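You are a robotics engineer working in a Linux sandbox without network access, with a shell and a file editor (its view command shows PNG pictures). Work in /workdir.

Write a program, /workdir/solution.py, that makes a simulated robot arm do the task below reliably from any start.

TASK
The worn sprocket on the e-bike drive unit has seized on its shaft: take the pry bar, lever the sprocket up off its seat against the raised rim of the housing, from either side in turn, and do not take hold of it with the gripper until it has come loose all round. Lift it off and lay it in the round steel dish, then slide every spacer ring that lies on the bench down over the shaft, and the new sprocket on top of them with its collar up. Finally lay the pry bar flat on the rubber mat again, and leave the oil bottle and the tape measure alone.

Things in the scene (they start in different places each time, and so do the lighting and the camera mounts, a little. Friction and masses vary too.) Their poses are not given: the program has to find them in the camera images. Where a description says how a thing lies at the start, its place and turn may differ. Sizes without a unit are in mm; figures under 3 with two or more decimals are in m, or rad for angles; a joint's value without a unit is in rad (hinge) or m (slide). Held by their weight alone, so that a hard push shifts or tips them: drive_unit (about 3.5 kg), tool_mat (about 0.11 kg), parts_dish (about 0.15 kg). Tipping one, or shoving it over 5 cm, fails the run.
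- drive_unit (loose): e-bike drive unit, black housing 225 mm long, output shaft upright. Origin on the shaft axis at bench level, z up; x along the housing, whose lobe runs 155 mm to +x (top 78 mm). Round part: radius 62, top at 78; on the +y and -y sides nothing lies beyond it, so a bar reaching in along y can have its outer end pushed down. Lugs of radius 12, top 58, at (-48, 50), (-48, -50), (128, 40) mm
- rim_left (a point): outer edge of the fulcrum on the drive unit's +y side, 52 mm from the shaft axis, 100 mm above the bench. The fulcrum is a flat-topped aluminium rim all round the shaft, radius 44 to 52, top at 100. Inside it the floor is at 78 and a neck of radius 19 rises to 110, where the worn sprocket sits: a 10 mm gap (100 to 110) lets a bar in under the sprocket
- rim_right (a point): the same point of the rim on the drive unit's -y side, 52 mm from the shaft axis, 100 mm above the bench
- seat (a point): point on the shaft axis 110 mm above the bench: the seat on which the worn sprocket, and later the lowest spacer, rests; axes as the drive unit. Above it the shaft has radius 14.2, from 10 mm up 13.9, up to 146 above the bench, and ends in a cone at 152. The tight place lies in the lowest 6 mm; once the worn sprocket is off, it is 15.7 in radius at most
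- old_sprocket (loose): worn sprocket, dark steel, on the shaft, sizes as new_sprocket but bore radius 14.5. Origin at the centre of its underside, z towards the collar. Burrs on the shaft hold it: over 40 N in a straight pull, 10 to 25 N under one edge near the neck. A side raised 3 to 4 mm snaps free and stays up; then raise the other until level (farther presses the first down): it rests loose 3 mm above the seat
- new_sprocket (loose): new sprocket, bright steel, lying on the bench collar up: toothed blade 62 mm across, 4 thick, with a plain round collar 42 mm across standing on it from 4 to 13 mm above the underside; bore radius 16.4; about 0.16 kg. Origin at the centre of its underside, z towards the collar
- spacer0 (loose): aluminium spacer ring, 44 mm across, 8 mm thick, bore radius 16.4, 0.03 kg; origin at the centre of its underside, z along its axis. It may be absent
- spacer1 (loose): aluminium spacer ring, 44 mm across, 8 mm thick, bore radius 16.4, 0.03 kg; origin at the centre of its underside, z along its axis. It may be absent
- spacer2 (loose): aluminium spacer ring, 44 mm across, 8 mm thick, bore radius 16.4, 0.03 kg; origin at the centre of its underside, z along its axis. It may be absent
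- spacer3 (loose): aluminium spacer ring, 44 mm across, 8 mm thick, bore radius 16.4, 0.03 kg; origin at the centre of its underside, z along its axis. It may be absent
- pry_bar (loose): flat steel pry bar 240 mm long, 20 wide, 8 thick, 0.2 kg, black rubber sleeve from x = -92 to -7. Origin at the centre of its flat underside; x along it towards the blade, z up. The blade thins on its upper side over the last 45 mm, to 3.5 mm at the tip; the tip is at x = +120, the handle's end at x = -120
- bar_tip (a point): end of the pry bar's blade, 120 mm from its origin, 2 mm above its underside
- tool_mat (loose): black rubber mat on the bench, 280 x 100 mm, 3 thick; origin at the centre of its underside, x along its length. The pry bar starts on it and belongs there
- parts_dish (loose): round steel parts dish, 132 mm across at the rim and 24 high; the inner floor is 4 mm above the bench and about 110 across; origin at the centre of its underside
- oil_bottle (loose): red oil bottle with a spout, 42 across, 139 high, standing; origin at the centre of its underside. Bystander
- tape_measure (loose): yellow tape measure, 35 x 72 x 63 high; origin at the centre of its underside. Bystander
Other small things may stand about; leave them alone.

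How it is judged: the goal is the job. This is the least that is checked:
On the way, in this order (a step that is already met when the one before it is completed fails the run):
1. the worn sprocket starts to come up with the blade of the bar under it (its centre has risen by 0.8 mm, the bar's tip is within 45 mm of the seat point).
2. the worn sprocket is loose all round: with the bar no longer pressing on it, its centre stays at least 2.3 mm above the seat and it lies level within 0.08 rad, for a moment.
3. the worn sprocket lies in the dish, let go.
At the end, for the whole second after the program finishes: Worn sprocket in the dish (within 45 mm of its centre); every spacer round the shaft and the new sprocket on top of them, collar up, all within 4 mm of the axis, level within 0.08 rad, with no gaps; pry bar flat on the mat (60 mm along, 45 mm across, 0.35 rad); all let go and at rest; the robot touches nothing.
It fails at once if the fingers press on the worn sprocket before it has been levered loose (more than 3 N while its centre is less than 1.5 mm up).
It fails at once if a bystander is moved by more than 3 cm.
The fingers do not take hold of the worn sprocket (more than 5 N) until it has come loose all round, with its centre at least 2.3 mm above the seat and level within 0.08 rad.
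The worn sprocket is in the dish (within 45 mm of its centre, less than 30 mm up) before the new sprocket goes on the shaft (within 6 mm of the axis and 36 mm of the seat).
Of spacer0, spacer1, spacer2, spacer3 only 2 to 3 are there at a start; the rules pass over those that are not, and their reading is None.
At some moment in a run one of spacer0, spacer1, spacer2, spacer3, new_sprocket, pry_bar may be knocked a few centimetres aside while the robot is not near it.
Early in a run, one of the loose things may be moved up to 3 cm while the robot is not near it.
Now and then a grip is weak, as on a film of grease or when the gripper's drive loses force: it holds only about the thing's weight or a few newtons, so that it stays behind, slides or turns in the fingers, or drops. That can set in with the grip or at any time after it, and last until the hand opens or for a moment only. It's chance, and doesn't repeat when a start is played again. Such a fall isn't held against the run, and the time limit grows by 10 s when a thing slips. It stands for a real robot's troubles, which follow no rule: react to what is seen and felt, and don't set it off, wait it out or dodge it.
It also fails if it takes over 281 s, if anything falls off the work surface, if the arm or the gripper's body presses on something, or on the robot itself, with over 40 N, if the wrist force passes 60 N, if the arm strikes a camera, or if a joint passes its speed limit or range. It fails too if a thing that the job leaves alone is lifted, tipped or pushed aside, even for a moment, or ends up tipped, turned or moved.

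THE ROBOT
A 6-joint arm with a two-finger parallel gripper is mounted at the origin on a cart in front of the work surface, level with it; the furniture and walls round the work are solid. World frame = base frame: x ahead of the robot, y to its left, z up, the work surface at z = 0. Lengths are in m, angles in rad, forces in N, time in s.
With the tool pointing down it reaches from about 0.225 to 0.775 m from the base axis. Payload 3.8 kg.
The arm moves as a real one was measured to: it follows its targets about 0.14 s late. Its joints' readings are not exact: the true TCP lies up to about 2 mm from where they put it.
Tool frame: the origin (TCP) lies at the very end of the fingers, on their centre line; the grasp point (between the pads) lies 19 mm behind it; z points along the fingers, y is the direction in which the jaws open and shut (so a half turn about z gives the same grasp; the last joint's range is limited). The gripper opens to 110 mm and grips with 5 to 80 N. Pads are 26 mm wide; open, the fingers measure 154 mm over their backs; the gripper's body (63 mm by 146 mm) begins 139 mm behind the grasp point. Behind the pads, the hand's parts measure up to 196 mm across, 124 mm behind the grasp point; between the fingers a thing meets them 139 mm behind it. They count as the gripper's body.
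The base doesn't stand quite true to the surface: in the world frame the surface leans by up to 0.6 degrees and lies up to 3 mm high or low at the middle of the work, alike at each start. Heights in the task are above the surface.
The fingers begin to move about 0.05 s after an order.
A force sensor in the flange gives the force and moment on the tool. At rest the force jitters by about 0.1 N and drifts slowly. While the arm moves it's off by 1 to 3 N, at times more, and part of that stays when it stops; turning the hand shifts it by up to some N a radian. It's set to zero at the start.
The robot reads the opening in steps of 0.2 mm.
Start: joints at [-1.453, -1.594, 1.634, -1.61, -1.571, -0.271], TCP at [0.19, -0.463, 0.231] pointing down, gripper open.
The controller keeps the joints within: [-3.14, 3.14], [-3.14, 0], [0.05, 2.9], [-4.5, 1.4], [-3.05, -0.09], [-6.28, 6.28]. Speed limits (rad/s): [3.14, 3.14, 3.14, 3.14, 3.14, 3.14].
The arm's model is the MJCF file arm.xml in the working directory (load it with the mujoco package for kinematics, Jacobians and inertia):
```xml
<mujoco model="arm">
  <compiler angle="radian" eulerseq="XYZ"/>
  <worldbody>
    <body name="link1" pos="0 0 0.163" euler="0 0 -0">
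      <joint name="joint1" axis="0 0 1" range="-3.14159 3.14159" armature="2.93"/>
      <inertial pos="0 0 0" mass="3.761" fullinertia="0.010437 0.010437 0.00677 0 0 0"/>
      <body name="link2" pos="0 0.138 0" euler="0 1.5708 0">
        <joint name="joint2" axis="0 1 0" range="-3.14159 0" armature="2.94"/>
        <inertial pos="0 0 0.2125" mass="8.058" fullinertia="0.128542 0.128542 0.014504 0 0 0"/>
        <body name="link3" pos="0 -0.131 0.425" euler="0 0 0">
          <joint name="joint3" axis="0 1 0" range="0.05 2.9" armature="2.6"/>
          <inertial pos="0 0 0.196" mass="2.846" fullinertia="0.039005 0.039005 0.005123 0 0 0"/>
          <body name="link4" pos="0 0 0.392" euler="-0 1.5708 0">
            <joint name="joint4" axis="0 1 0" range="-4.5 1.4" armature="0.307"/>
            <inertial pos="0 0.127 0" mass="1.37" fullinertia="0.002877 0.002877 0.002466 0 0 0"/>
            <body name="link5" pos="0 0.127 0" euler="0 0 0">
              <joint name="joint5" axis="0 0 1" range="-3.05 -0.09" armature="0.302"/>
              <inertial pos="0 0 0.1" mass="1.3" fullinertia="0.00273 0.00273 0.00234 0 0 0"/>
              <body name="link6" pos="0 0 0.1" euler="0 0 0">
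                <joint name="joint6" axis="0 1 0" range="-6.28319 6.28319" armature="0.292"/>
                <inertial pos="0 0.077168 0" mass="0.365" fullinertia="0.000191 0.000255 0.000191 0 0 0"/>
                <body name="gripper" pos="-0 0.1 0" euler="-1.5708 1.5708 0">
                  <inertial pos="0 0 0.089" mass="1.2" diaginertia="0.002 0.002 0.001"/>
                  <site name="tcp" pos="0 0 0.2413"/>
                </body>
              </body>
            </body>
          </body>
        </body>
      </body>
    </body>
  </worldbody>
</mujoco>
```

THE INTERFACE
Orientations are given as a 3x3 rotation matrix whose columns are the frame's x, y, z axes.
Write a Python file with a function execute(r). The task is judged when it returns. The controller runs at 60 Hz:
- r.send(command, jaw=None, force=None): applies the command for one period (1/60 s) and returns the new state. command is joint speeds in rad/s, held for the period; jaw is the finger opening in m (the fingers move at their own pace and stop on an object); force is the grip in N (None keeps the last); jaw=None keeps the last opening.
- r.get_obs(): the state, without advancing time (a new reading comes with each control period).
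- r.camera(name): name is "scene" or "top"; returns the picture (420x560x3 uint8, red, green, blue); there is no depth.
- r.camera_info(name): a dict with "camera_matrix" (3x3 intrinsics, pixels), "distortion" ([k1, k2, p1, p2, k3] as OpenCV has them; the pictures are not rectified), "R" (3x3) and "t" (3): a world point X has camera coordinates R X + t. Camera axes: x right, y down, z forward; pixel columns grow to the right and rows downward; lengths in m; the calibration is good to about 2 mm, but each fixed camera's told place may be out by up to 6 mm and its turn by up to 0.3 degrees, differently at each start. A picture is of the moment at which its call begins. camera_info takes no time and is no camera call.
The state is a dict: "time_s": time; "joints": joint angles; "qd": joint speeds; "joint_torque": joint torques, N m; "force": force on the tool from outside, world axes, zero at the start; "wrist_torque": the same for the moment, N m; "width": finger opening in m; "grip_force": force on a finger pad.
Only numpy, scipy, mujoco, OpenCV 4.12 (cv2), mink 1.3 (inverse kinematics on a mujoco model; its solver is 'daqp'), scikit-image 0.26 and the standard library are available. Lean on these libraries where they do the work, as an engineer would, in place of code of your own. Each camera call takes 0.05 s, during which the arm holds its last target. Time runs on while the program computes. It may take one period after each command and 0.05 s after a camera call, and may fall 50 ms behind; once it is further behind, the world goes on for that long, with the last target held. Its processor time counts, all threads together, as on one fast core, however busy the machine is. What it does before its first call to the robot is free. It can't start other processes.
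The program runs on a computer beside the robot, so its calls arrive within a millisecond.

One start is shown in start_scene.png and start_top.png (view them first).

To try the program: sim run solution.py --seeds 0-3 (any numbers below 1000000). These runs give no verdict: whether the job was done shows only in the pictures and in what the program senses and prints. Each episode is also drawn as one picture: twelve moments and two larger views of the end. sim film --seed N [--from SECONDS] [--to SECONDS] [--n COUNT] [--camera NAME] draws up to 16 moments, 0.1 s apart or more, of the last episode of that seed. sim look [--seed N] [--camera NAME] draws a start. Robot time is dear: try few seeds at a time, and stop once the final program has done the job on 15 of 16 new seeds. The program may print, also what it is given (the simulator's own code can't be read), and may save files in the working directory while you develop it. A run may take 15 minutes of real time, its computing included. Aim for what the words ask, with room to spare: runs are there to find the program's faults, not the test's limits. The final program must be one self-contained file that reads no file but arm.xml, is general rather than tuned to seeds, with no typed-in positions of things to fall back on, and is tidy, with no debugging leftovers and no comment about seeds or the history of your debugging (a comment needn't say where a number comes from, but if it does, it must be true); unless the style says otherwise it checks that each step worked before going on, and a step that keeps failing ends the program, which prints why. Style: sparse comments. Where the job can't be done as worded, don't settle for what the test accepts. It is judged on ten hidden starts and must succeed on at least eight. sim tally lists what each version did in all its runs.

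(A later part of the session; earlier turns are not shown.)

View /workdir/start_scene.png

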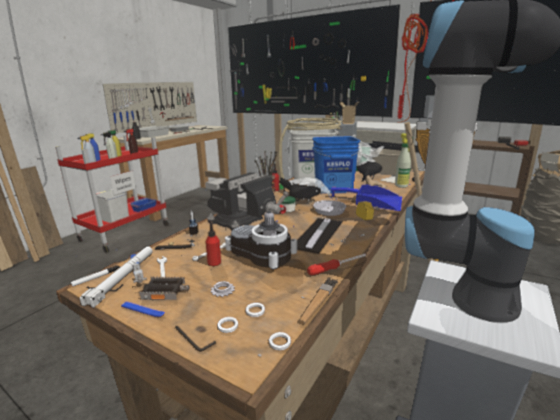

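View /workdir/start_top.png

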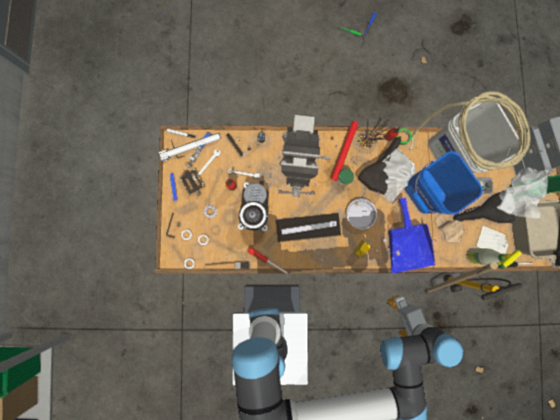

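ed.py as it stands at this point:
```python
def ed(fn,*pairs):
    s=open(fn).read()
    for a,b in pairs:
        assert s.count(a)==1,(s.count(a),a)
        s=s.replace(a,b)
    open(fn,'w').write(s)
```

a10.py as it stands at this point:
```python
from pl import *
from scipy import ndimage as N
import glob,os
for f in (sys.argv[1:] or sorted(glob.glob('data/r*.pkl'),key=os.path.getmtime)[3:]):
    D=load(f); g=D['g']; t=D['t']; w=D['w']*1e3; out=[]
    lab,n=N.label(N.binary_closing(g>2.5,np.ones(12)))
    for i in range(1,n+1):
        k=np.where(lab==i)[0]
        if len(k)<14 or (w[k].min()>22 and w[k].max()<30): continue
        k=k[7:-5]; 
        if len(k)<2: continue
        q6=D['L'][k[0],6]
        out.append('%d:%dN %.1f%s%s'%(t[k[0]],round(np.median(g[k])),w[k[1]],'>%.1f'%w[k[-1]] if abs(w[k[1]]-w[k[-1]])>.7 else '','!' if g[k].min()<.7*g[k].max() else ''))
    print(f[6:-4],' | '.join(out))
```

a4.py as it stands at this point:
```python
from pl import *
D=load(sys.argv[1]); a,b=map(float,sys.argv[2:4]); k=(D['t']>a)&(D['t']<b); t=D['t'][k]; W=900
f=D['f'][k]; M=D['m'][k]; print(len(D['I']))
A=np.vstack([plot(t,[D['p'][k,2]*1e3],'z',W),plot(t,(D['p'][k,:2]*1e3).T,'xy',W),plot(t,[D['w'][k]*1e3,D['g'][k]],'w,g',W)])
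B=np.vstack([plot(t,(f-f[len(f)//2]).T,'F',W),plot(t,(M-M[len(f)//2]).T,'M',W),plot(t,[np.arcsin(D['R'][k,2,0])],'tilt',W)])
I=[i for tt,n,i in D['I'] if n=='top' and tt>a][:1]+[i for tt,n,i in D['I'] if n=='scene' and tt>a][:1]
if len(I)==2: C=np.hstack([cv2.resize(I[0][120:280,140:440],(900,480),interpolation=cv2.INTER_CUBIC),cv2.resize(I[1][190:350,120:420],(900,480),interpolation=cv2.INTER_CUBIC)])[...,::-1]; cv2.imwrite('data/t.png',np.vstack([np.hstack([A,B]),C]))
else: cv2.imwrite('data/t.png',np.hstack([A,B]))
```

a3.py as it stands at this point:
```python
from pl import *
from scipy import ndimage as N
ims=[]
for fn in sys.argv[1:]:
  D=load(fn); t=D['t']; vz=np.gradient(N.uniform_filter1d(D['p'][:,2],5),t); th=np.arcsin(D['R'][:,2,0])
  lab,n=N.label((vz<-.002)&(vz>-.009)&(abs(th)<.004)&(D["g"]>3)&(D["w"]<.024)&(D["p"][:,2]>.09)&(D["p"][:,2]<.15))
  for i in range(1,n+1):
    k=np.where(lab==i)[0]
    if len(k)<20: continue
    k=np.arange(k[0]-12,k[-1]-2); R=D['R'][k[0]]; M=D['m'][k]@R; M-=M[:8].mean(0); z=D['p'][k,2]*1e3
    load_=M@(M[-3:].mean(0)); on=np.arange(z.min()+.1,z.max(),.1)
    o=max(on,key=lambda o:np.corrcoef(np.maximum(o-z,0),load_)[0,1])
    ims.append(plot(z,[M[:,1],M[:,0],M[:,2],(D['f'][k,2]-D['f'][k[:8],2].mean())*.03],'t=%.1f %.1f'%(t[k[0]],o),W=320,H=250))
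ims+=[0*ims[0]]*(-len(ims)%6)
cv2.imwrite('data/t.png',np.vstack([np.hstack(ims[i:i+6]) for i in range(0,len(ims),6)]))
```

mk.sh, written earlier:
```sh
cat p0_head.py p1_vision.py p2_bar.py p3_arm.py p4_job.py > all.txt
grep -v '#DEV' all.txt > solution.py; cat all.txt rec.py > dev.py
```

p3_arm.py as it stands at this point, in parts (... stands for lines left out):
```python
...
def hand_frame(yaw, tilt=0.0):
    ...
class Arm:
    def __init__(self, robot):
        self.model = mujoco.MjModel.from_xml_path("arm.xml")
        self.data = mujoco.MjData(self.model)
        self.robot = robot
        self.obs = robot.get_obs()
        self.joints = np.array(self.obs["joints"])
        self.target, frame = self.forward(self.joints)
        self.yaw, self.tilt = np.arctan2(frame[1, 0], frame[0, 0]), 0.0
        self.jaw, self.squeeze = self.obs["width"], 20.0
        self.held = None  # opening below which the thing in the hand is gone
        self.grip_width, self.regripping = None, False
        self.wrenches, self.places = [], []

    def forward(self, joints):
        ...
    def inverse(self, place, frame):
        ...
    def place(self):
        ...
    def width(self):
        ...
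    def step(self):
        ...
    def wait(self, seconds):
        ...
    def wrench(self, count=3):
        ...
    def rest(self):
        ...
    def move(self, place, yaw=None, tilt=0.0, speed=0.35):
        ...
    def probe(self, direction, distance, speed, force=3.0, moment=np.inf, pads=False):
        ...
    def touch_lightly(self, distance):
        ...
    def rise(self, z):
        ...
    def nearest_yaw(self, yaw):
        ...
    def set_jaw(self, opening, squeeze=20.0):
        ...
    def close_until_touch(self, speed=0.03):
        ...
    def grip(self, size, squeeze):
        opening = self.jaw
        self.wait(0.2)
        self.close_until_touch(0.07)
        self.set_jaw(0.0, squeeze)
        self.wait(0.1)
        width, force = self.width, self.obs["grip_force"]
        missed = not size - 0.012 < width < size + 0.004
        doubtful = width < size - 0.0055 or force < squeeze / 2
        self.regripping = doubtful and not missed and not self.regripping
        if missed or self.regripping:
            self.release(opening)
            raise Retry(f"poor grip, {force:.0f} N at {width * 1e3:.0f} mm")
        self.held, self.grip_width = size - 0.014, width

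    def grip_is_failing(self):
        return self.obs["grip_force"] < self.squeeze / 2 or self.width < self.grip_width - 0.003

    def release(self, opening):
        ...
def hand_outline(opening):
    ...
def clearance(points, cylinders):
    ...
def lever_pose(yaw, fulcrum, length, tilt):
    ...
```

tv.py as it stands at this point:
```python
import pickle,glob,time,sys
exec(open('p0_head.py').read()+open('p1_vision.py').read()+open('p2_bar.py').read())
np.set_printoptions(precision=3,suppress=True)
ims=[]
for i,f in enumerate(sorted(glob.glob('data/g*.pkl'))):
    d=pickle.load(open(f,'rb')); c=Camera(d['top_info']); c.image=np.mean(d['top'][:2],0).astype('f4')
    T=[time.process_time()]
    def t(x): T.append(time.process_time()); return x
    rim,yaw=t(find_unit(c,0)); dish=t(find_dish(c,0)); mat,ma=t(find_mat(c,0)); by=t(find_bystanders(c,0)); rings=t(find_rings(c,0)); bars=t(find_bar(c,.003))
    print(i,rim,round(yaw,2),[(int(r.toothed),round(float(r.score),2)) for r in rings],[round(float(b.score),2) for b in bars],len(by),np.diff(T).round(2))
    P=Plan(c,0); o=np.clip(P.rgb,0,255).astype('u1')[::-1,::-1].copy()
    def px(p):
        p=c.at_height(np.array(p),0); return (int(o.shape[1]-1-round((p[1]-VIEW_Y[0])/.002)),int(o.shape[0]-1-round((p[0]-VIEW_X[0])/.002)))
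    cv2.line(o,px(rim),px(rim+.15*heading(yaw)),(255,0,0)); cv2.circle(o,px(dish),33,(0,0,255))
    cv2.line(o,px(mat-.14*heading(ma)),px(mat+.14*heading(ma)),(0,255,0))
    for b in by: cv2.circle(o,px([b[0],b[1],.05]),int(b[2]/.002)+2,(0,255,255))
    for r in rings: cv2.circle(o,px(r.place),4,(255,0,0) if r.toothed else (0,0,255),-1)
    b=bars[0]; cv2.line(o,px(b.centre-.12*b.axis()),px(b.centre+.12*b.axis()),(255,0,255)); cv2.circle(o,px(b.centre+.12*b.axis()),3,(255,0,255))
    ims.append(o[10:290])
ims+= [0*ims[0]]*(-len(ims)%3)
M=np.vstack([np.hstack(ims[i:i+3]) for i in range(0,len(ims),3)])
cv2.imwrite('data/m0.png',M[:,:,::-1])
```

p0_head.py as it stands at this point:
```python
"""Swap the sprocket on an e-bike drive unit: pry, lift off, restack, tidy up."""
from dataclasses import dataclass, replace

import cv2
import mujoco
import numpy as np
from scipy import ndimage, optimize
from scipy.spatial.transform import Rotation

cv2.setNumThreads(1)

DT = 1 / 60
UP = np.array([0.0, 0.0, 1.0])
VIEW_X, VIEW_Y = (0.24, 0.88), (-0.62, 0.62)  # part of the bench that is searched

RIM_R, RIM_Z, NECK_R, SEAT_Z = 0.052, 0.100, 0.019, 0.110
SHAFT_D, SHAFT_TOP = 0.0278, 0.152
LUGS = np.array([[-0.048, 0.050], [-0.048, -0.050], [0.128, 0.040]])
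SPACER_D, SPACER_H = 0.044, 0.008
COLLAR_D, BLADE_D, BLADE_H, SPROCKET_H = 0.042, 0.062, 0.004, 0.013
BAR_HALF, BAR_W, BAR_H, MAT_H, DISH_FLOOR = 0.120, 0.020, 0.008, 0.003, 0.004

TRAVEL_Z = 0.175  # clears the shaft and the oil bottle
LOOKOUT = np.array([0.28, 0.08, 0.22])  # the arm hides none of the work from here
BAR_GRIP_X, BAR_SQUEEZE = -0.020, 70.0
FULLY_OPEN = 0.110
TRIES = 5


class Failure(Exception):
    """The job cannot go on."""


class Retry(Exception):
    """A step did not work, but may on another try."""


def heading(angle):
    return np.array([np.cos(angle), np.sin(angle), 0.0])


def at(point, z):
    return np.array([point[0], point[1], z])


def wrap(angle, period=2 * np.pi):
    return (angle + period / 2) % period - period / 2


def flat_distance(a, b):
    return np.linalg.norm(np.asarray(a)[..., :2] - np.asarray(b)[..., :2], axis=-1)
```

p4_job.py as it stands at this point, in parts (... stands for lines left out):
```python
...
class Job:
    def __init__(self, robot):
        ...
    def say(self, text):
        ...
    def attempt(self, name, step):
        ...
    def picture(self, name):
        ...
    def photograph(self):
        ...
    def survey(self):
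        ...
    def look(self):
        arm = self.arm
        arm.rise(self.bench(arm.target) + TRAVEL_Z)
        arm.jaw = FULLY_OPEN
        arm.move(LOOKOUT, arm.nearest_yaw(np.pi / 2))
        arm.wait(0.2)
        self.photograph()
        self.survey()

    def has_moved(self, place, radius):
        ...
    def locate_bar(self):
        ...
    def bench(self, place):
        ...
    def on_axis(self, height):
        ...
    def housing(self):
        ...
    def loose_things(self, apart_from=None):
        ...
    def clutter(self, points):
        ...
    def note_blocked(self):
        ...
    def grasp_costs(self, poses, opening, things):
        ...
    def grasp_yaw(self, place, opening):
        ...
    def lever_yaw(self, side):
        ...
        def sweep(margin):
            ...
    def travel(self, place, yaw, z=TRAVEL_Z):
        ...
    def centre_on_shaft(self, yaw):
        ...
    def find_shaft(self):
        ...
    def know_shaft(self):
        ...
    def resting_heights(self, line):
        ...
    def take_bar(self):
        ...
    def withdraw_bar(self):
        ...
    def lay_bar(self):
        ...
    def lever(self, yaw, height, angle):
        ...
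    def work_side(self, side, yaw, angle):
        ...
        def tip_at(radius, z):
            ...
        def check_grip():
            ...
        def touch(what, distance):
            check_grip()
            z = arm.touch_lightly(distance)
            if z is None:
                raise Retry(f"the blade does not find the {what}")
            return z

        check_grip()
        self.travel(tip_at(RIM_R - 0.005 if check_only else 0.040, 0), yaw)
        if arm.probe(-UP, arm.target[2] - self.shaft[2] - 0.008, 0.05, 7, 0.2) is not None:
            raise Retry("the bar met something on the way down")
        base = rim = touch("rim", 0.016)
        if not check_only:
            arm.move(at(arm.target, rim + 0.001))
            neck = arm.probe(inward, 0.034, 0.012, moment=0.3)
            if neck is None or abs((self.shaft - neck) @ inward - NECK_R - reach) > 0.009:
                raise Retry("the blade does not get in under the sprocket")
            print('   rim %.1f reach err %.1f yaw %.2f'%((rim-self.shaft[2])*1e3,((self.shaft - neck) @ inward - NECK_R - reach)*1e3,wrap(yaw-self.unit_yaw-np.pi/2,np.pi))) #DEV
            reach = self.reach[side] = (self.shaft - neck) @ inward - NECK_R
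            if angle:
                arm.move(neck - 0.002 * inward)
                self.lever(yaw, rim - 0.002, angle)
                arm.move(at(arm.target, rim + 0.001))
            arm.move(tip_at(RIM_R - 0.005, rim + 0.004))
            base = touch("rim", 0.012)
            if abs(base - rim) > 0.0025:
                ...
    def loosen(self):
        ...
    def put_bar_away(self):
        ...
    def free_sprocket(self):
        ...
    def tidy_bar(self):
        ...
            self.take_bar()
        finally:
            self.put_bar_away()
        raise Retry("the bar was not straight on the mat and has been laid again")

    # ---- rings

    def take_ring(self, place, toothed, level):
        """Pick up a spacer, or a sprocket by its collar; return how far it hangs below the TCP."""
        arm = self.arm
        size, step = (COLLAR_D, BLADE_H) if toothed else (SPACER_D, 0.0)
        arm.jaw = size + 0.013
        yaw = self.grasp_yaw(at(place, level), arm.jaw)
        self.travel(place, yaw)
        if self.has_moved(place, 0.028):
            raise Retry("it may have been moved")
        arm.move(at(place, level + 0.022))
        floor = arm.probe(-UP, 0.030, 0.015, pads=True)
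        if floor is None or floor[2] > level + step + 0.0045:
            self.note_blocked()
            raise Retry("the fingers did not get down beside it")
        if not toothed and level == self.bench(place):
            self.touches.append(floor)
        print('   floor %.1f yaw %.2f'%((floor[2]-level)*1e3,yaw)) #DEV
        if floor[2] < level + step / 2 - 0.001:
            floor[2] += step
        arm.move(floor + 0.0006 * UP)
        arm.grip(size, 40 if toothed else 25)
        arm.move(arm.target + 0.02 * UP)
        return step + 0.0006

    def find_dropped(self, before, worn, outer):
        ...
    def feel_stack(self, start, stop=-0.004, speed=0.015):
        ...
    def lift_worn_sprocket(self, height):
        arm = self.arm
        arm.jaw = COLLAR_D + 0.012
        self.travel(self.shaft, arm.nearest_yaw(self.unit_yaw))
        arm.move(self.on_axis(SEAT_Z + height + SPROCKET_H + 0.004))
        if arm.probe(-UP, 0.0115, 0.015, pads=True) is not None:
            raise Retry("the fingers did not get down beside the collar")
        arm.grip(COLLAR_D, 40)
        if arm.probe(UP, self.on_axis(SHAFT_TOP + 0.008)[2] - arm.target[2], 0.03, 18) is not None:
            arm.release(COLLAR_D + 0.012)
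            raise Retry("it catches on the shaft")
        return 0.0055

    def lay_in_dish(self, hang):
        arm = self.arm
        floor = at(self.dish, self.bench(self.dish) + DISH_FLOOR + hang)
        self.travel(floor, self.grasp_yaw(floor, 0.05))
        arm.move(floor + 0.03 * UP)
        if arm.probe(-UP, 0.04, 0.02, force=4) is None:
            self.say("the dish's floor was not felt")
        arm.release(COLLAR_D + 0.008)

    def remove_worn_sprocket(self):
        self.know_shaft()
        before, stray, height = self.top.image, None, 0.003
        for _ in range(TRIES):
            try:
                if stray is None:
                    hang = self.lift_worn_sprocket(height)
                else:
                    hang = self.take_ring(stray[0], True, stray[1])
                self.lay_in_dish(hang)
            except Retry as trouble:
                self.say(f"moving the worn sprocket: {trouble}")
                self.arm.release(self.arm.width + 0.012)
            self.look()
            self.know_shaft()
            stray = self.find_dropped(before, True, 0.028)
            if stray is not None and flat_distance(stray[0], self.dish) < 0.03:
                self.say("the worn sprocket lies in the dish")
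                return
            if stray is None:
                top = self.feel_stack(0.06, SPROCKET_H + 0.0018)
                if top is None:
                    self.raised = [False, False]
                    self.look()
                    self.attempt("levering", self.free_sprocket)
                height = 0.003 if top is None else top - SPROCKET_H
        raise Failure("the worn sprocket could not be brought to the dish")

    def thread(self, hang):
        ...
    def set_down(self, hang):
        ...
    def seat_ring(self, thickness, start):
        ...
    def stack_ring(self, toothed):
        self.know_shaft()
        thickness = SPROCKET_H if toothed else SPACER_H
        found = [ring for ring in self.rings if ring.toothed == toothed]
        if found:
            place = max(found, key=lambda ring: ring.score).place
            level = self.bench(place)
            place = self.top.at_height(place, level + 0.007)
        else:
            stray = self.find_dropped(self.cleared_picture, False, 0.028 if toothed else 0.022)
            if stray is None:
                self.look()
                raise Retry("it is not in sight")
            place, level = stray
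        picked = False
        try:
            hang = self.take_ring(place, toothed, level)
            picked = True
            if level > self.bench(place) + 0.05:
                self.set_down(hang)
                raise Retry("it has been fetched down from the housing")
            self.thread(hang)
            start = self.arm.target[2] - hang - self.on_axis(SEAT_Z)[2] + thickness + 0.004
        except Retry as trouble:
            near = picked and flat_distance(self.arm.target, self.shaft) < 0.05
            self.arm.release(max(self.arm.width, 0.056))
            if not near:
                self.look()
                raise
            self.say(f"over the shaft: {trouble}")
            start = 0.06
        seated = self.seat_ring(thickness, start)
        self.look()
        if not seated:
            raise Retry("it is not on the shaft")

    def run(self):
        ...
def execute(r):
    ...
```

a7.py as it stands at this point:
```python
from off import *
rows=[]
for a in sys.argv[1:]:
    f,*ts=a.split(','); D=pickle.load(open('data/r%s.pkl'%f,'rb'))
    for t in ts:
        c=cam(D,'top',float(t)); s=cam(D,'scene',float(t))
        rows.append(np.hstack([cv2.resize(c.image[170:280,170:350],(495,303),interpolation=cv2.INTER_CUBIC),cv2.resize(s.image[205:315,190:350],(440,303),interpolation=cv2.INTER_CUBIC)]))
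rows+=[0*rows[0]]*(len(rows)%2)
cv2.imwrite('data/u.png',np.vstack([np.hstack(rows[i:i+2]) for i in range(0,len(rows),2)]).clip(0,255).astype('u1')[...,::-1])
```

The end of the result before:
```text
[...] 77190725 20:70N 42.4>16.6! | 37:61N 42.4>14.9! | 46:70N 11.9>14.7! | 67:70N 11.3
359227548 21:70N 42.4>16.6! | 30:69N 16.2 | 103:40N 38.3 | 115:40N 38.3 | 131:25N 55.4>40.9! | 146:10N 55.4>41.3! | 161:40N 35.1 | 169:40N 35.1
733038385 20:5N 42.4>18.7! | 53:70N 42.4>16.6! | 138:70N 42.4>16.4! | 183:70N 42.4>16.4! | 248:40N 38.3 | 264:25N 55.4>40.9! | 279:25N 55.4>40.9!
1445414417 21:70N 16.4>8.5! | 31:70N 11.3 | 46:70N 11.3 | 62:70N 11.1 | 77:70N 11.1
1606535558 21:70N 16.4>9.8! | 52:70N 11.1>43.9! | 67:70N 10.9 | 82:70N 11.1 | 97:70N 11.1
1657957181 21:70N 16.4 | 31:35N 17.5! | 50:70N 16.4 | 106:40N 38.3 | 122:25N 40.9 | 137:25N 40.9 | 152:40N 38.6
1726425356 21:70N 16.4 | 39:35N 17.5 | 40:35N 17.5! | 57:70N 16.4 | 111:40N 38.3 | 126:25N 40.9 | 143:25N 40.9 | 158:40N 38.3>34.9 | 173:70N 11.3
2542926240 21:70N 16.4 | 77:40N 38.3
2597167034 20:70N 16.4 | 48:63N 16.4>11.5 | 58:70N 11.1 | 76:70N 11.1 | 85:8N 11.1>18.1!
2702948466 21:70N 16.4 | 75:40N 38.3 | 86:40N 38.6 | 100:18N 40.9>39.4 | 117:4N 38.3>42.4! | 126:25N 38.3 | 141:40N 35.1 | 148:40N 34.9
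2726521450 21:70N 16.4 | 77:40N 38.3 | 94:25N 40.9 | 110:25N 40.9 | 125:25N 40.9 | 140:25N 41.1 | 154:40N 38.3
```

```bash
cd /workdir; python - <<'E'
from ed import ed
ed('p3_arm.py',('''        missed = not size - 0.012 < width < size + 0.004
        doubtful = width < size - 0.0055 or force < squeeze / 2
        self.regripping = doubtful and not missed and not self.regripping
        if missed or self.regripping:
''','''        if not size - 0.012 < width < size + 0.004 or force < squeeze / 2:
'''),("self.grip_width, self.regripping = None, False","self.grip_width = None"),
("self.width < self.grip_width - 0.003","self.width < self.grip_width - 0.002"))
ed('p0_head.py',("FULLY_OPEN = 0.110\n",""),("-0.020, 70.0","-0.020, 60.0"))
ed('p4_job.py',("        arm.jaw = FULLY_OPEN\n",""),
("rim + 0.004))\n            base = touch(\"rim\", 0.012)","rim + 0.005))\n            base = touch(\"rim\", 0.014)"),
("abs(base - rim) > 0.0025","abs(base - rim) > 0.0035"),
('''    def take_ring(self, place, toothed, level):
        """Pick up a spacer, or a sprocket by its collar; return how far it hangs below the TCP."""
        arm = self.arm
        size, step = (COLLAR_D, BLADE_H) if toothed else (SPACER_D, 0.0)
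        arm.jaw = size + 0.013
''','''    def take_ring(self, place, level, hold):
        """Pick up a ring; return how far it hangs below the TCP."""
        arm = self.arm
        size, arm.jaw, step, squeeze = hold
'''),
("if not toothed and level == self.bench(place):","if not step and level == self.bench(place):"),
("arm.grip(size, 40 if toothed else 25)","arm.grip(size, squeeze)"),
("self.take_ring(stray[0], True, stray[1])","self.take_ring(*stray, next(holds))"),
("self.take_ring(place, toothed, level)","self.take_ring(place, level, BY_COLLAR if toothed else BY_SIDE)"),
('''        before, stray, height = self.top.image, None, 0.003
''','''        before, stray, height = self.top.image, None, 0.003
        holds = cycle([BY_COLLAR, BY_BLADE])  # once dropped it may lie either way up
'''),
("arm.grip(COLLAR_D, 40)","arm.grip(COLLAR_D, BY_COLLAR.squeeze)"),
("arm.release(COLLAR_D + 0.008)","arm.release(arm.width + 0.014)"),
("self.grasp_yaw(floor, 0.05))","self.grasp_yaw(floor, arm.width + 0.014))"),
)
ed('p0_head.py',("from dataclasses import dataclass, replace\n","from collections import namedtuple\nfrom dataclasses import dataclass, replace\nfrom itertools import cycle\n"),
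("TRIES = 5\n",'''TRIES = 5

Hold = namedtuple("Hold", "size opening step squeeze")  # step: fingertips above the underside
BY_SIDE = Hold(SPACER_D, 0.057, 0.0, 25.0)
BY_COLLAR = Hold(COLLAR_D, 0.055, BLADE_H, 35.0)
BY_BLADE = Hold(0.059, 0.074, 0.0, 25.0)
'''))
ed('inj.py',("'bar' if a.squeeze in(70,35)","'bar' if a.squeeze in(60,30)"))
E
cat > plans.txt <<'E'
PLANS={3:[('bar',lambda a:a.yaw>3.4,.25)],
4:[('worn',lambda a:_d()>.03,.2)]}
E
sed -i 's/s.plan=list(PLANS\[\[\(.*\)\]\[0\]\]);/s.plan=list(PLANS.get(([\1]+[0])[0],[]));/' inj.py; grep -n "s.plan=" inj.py; sh mk.sh; time sim run devi.py --seeds 3,4,7,15 | tee out.txt | grep -v -e '^       \(floor\|down\|stack\)'; python a10.py $(grep -o 'data/r.*pkl' out.txt)
```

```text
12:        s.plan=list(PLANS.get(([k for k,x in _KEYS.items() if abs(x-s.info['top']['t'][1])<2e-4]+[0])[0],[])); s.until=-1; s.weak=False
seed 3: ran (201.39 s, 4.81 s of it while the program computed)
  peaks (forces smoothed over 0.04 s; joint_speed as a share of its limit): {'wrist_N': 10.86, 'joint_speed': 0.72}
  printed:
      13.4 s  shaft found at [0.4945 0.0553 0.101 ]
       rim 2.4 reach err -0.2 yaw 0.00
       base 0.1
      37.2 s  side 1 levered: 3.7 mm up
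       INJECT bar 0.25 39.0 [0.4944 0.059  0.1749]
      42.1 s  levering: it slipped out of the fingers
      58.1 s  levering: the bar has to be laid on the mat for a better grip
      68.7 s  levering: poor grip, 9 N at 18 mm
       rim -3.6 reach err -2.9 yaw -0.10
       base 0.0
      93.3 s  side 2 levered: 2.8 mm up
       rim -2.1 reach err -3.4 yaw 0.00
       base -0.6
     107.6 s  side 1 checked: 2.4 mm up
     130.9 s  the worn sprocket lies in the dish
     147.1 s  spacer 1 is on
     162.4 s  spacer 2 is on
     170.6 s  fitting a spacer: poor grip, 2 N at 43 mm
     185.1 s  spacer 3 is on
     199.6 s  the new sprocket is on
     199.6 s  done
    log data/r3566451421.pkl wall 724 cam 25
       dips []
seed 4: ran (159.24 s, 4.38 s of it while the program computed)
  peaks (forces smoothed over 0.04 s; joint_speed as a share of its limit): {'wrist_N': 11.56, 'joint_speed': 0.68}
  printed:
      14.2 s  shaft found at [0.511  0.1733 0.1002]
       rim 2.2 reach err -2.8 yaw 0.05
       base 0.1
      38.8 s  side 1 levered: 2.9 mm up
       rim 1.3 reach err -2.2 yaw 0.15
       base -0.2
      55.7 s  side 2 levered: 3.5 mm up
       base 0.0
      64.7 s  side 1 checked: 2.4 mm up
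       INJECT worn 0.2 81.2 [0.5164 0.1425 0.1735]
      81.5 s  moving the worn sprocket: it slipped out of the fingers
      86.6 s  moving the worn sprocket: the fingers did not get down beside it
     102.7 s  the worn sprocket lies in the dish
     119.0 s  spacer 1 is on
     127.4 s  fitting a spacer: poor grip, 3 N at 42 mm
     143.1 s  spacer 2 is on
     157.5 s  the new sprocket is on
     157.5 s  done
    log data/r3377560846.pkl wall 536 cam 29
       dips []
seed 7: ran (125.36 s, 4.89 s of it while the program computed)
  peaks (forces smoothed over 0.04 s; joint_speed as a share of its limit): {'wrist_N': 12.15, 'joint_speed': 0.69}
  printed:
      14.5 s  shaft found at [0.474 0.211 0.1  ]
       rim 2.0 reach err -2.1 yaw 0.30
       base 0.2
      38.8 s  side 1 levered: 5.2 mm up
       rim 1.3 reach err -1.4 yaw -0.15
       base -0.3
      55.1 s  side 2 levered: 4.2 mm up
       base 0.0
      63.4 s  side 1 checked: 2.9 mm up
      88.3 s  the worn sprocket lies in the dish
     104.2 s  spacer 1 is on
     119.6 s  spacer 2 is on
     120.5 s  fitting a spacer: it is not in sight
     121.3 s  fitting a spacer: it is not in sight
     122.0 s  fitting a spacer: it is not in sight
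     122.8 s  fitting a spacer: it is not in sight
     123.7 s  fitting a spacer: it is not in sight
    Stopped: fitting a spacer did not work in 5 tries
    log data/r3234445217.pkl wall 392 cam 33
       dips []
seed 15: ran (226.88 s, 5.18 s of it while the program computed)
  peaks (forces smoothed over 0.04 s; joint_speed as a share of its limit): {'wrist_N': 11.31, 'joint_speed': 0.7}
  printed:
      14.5 s  shaft found at [0.516  0.2341 0.0997]
       rim 2.1 reach err -0.1 yaw 0.10
      47.6 s  levering: the bar has slipped in the fingers
       rim 2.3 reach err -0.8 yaw 0.10
      78.7 s  levering: the bar has slipped in the fingers
       rim 2.2 reach err -1.3 yaw 0.10
       base 0.5
     101.0 s  side 1 levered: 4.3 mm up
       rim 1.4 reach err -3.0 yaw -0.20
       base 0.3
     117.6 s  side 2 levered: 3.1 mm up
       base 0.0
     126.0 s  side 1 checked: 3.2 mm up
     150.8 s  the worn sprocket lies in the dish
     166.8 s  spacer 1 is on
     182.1 s  spacer 2 is on
     196.8 s  spacer 3 is on
     203.9 s  fitting the new sprocket: the fingers did not get down beside it
     210.9 s  fitting the new sprocket: the fingers did not get down beside it
     225.0 s  the new sprocket is on
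     225.0 s  done
    log data/r3735548323.pkl wall 894 cam 75
       dips []
seed 3 drawn, picture: /workdir/pics/film_48_3.png
seed 4 drawn, picture: /workdir/pics/film_48_4.png
seed 7 drawn, picture: /workdir/pics/film_48_7.png
seed 15 drawn, picture: /workdir/pics/film_48_15.png
4 run
3566451421 21:60N 16.6 | 47:60N 16.8 | 64:45N 16.8>17.9! | 75:60N 12.1 | 121:35N 35.1 | 136:25N 38.6 | 152:25N 38.6 | 167:25N 38.6 | 175:25N 38.6 | 190:35N 35.6
3377560846 22:60N 16.8 | 78:35N 38.6 | 94:25N 55.6 | 108:25N 40.9 | 124:8N 40.9>42.4! | 132:25N 38.6 | 148:35N 35.6
3234445217 22:60N 16.8 | 77:35N 38.3 | 93:25N 40.9 | 109:25N 40.9
3735548323 22:60N 16.8 | 53:60N 16.8 | 84:60N 16.6 | 140:35N 38.6 | 156:25N 40.9 | 172:25N 40.9 | 187:25N 40.9 | 216:37N 38.8

real	15m20.008s
user	0m0.046s
sys	0m0.005s
```

```bash
cd /workdir; sed -i 's/c.image\[170:280,170:350\]/c.image[165:285,145:340]/; s/s.image\[205:315,190:350\]/s.image[200:390,100:380]/' a7.py; python a7.py 3234445217,0,118 3735548323,195,208; python a4.py data/r3735548323.pkl 27 39; grep -A22 'seed 15: ran' out.txt | tail -3; grep floor out.txt | tr '\n' ' '
```

View /workdir/data/u.png

View /workdir/data/t.png

```text
34
     166.8 s  spacer 1 is on
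       floor -0.0 yaw 1.57
       down to -0.5
       floor -0.5 yaw 1.57        floor -0.3 yaw 1.57        floor -0.0 yaw 0.13        floor -0.0 yaw 0.13        floor 4.0 yaw 1.70        floor -0.0 yaw 3.01        floor -0.5 yaw 1.70        floor -0.3 yaw 1.31        floor -0.5 yaw 1.31        floor 4.0 yaw 1.57        floor 0.2 yaw 0.39        floor 0.2 yaw 1.96        floor -0.8 yaw 2.49        floor -0.0 yaw 1.57        floor 0.2 yaw 1.57        floor 3.5 yaw 2.88
```

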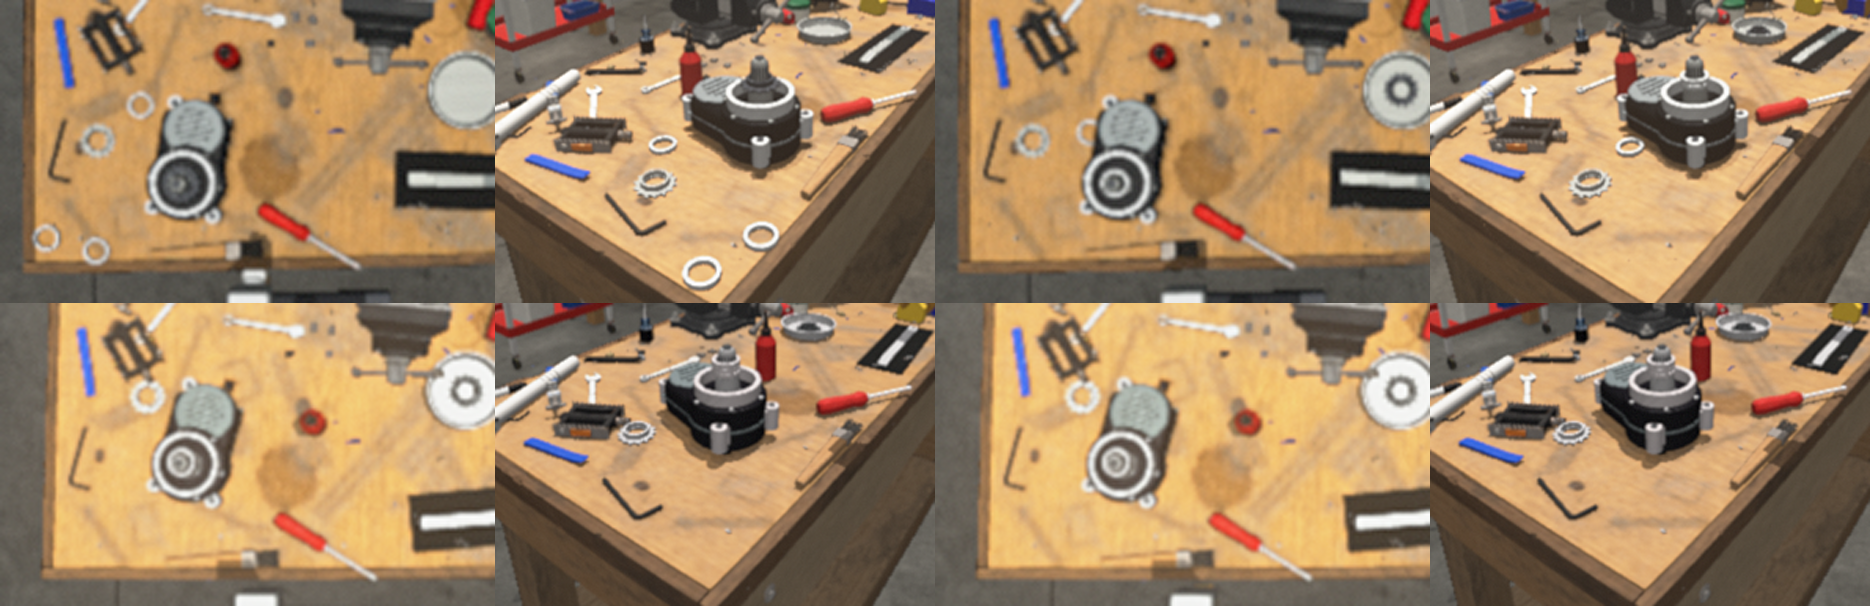

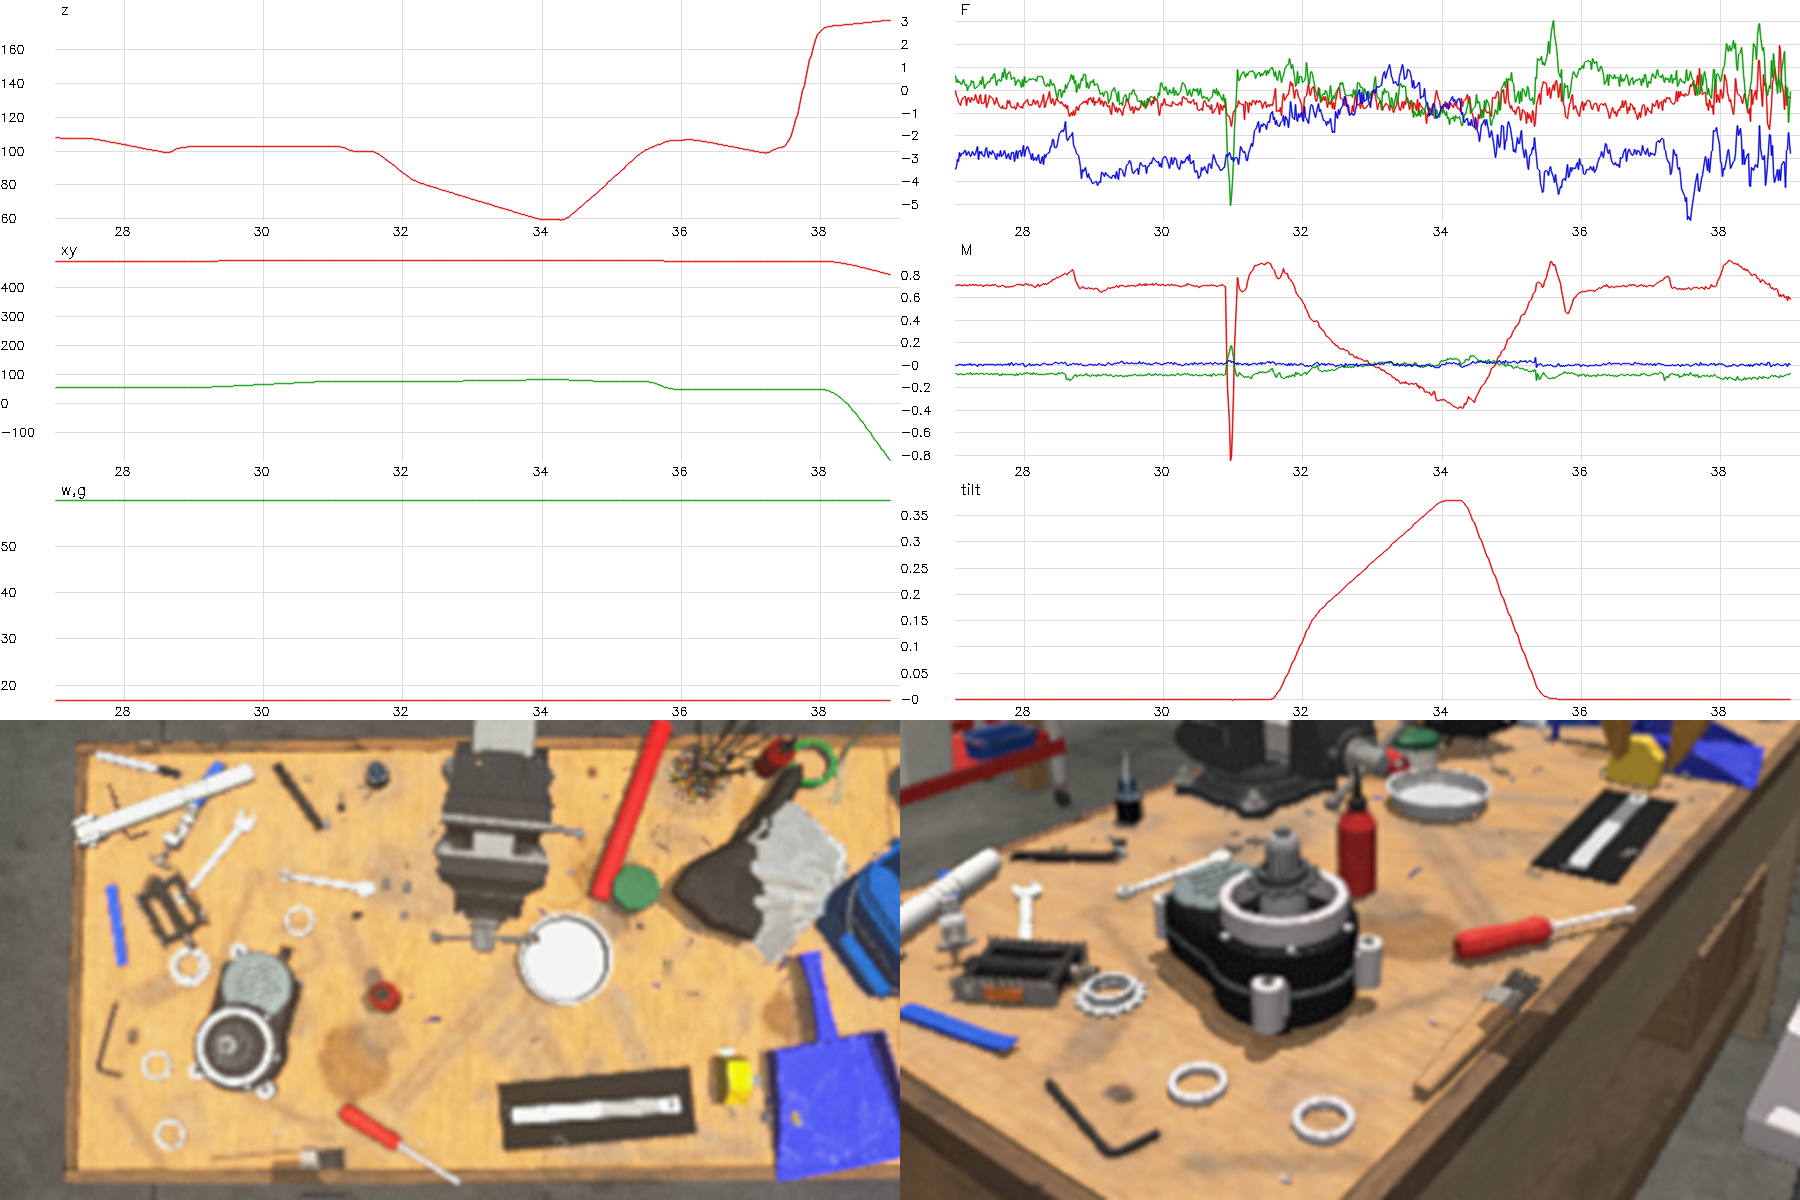

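```bash
cd /workdir; python a3.py data/r3735548323.pkl data/r3566451421.pkl;  cp data/t.png data/u.png; python a4.py data/r3735548323.pkl 197 217
```

View /workdir/data/u.png

View /workdir/data/t.png

```text
34
```

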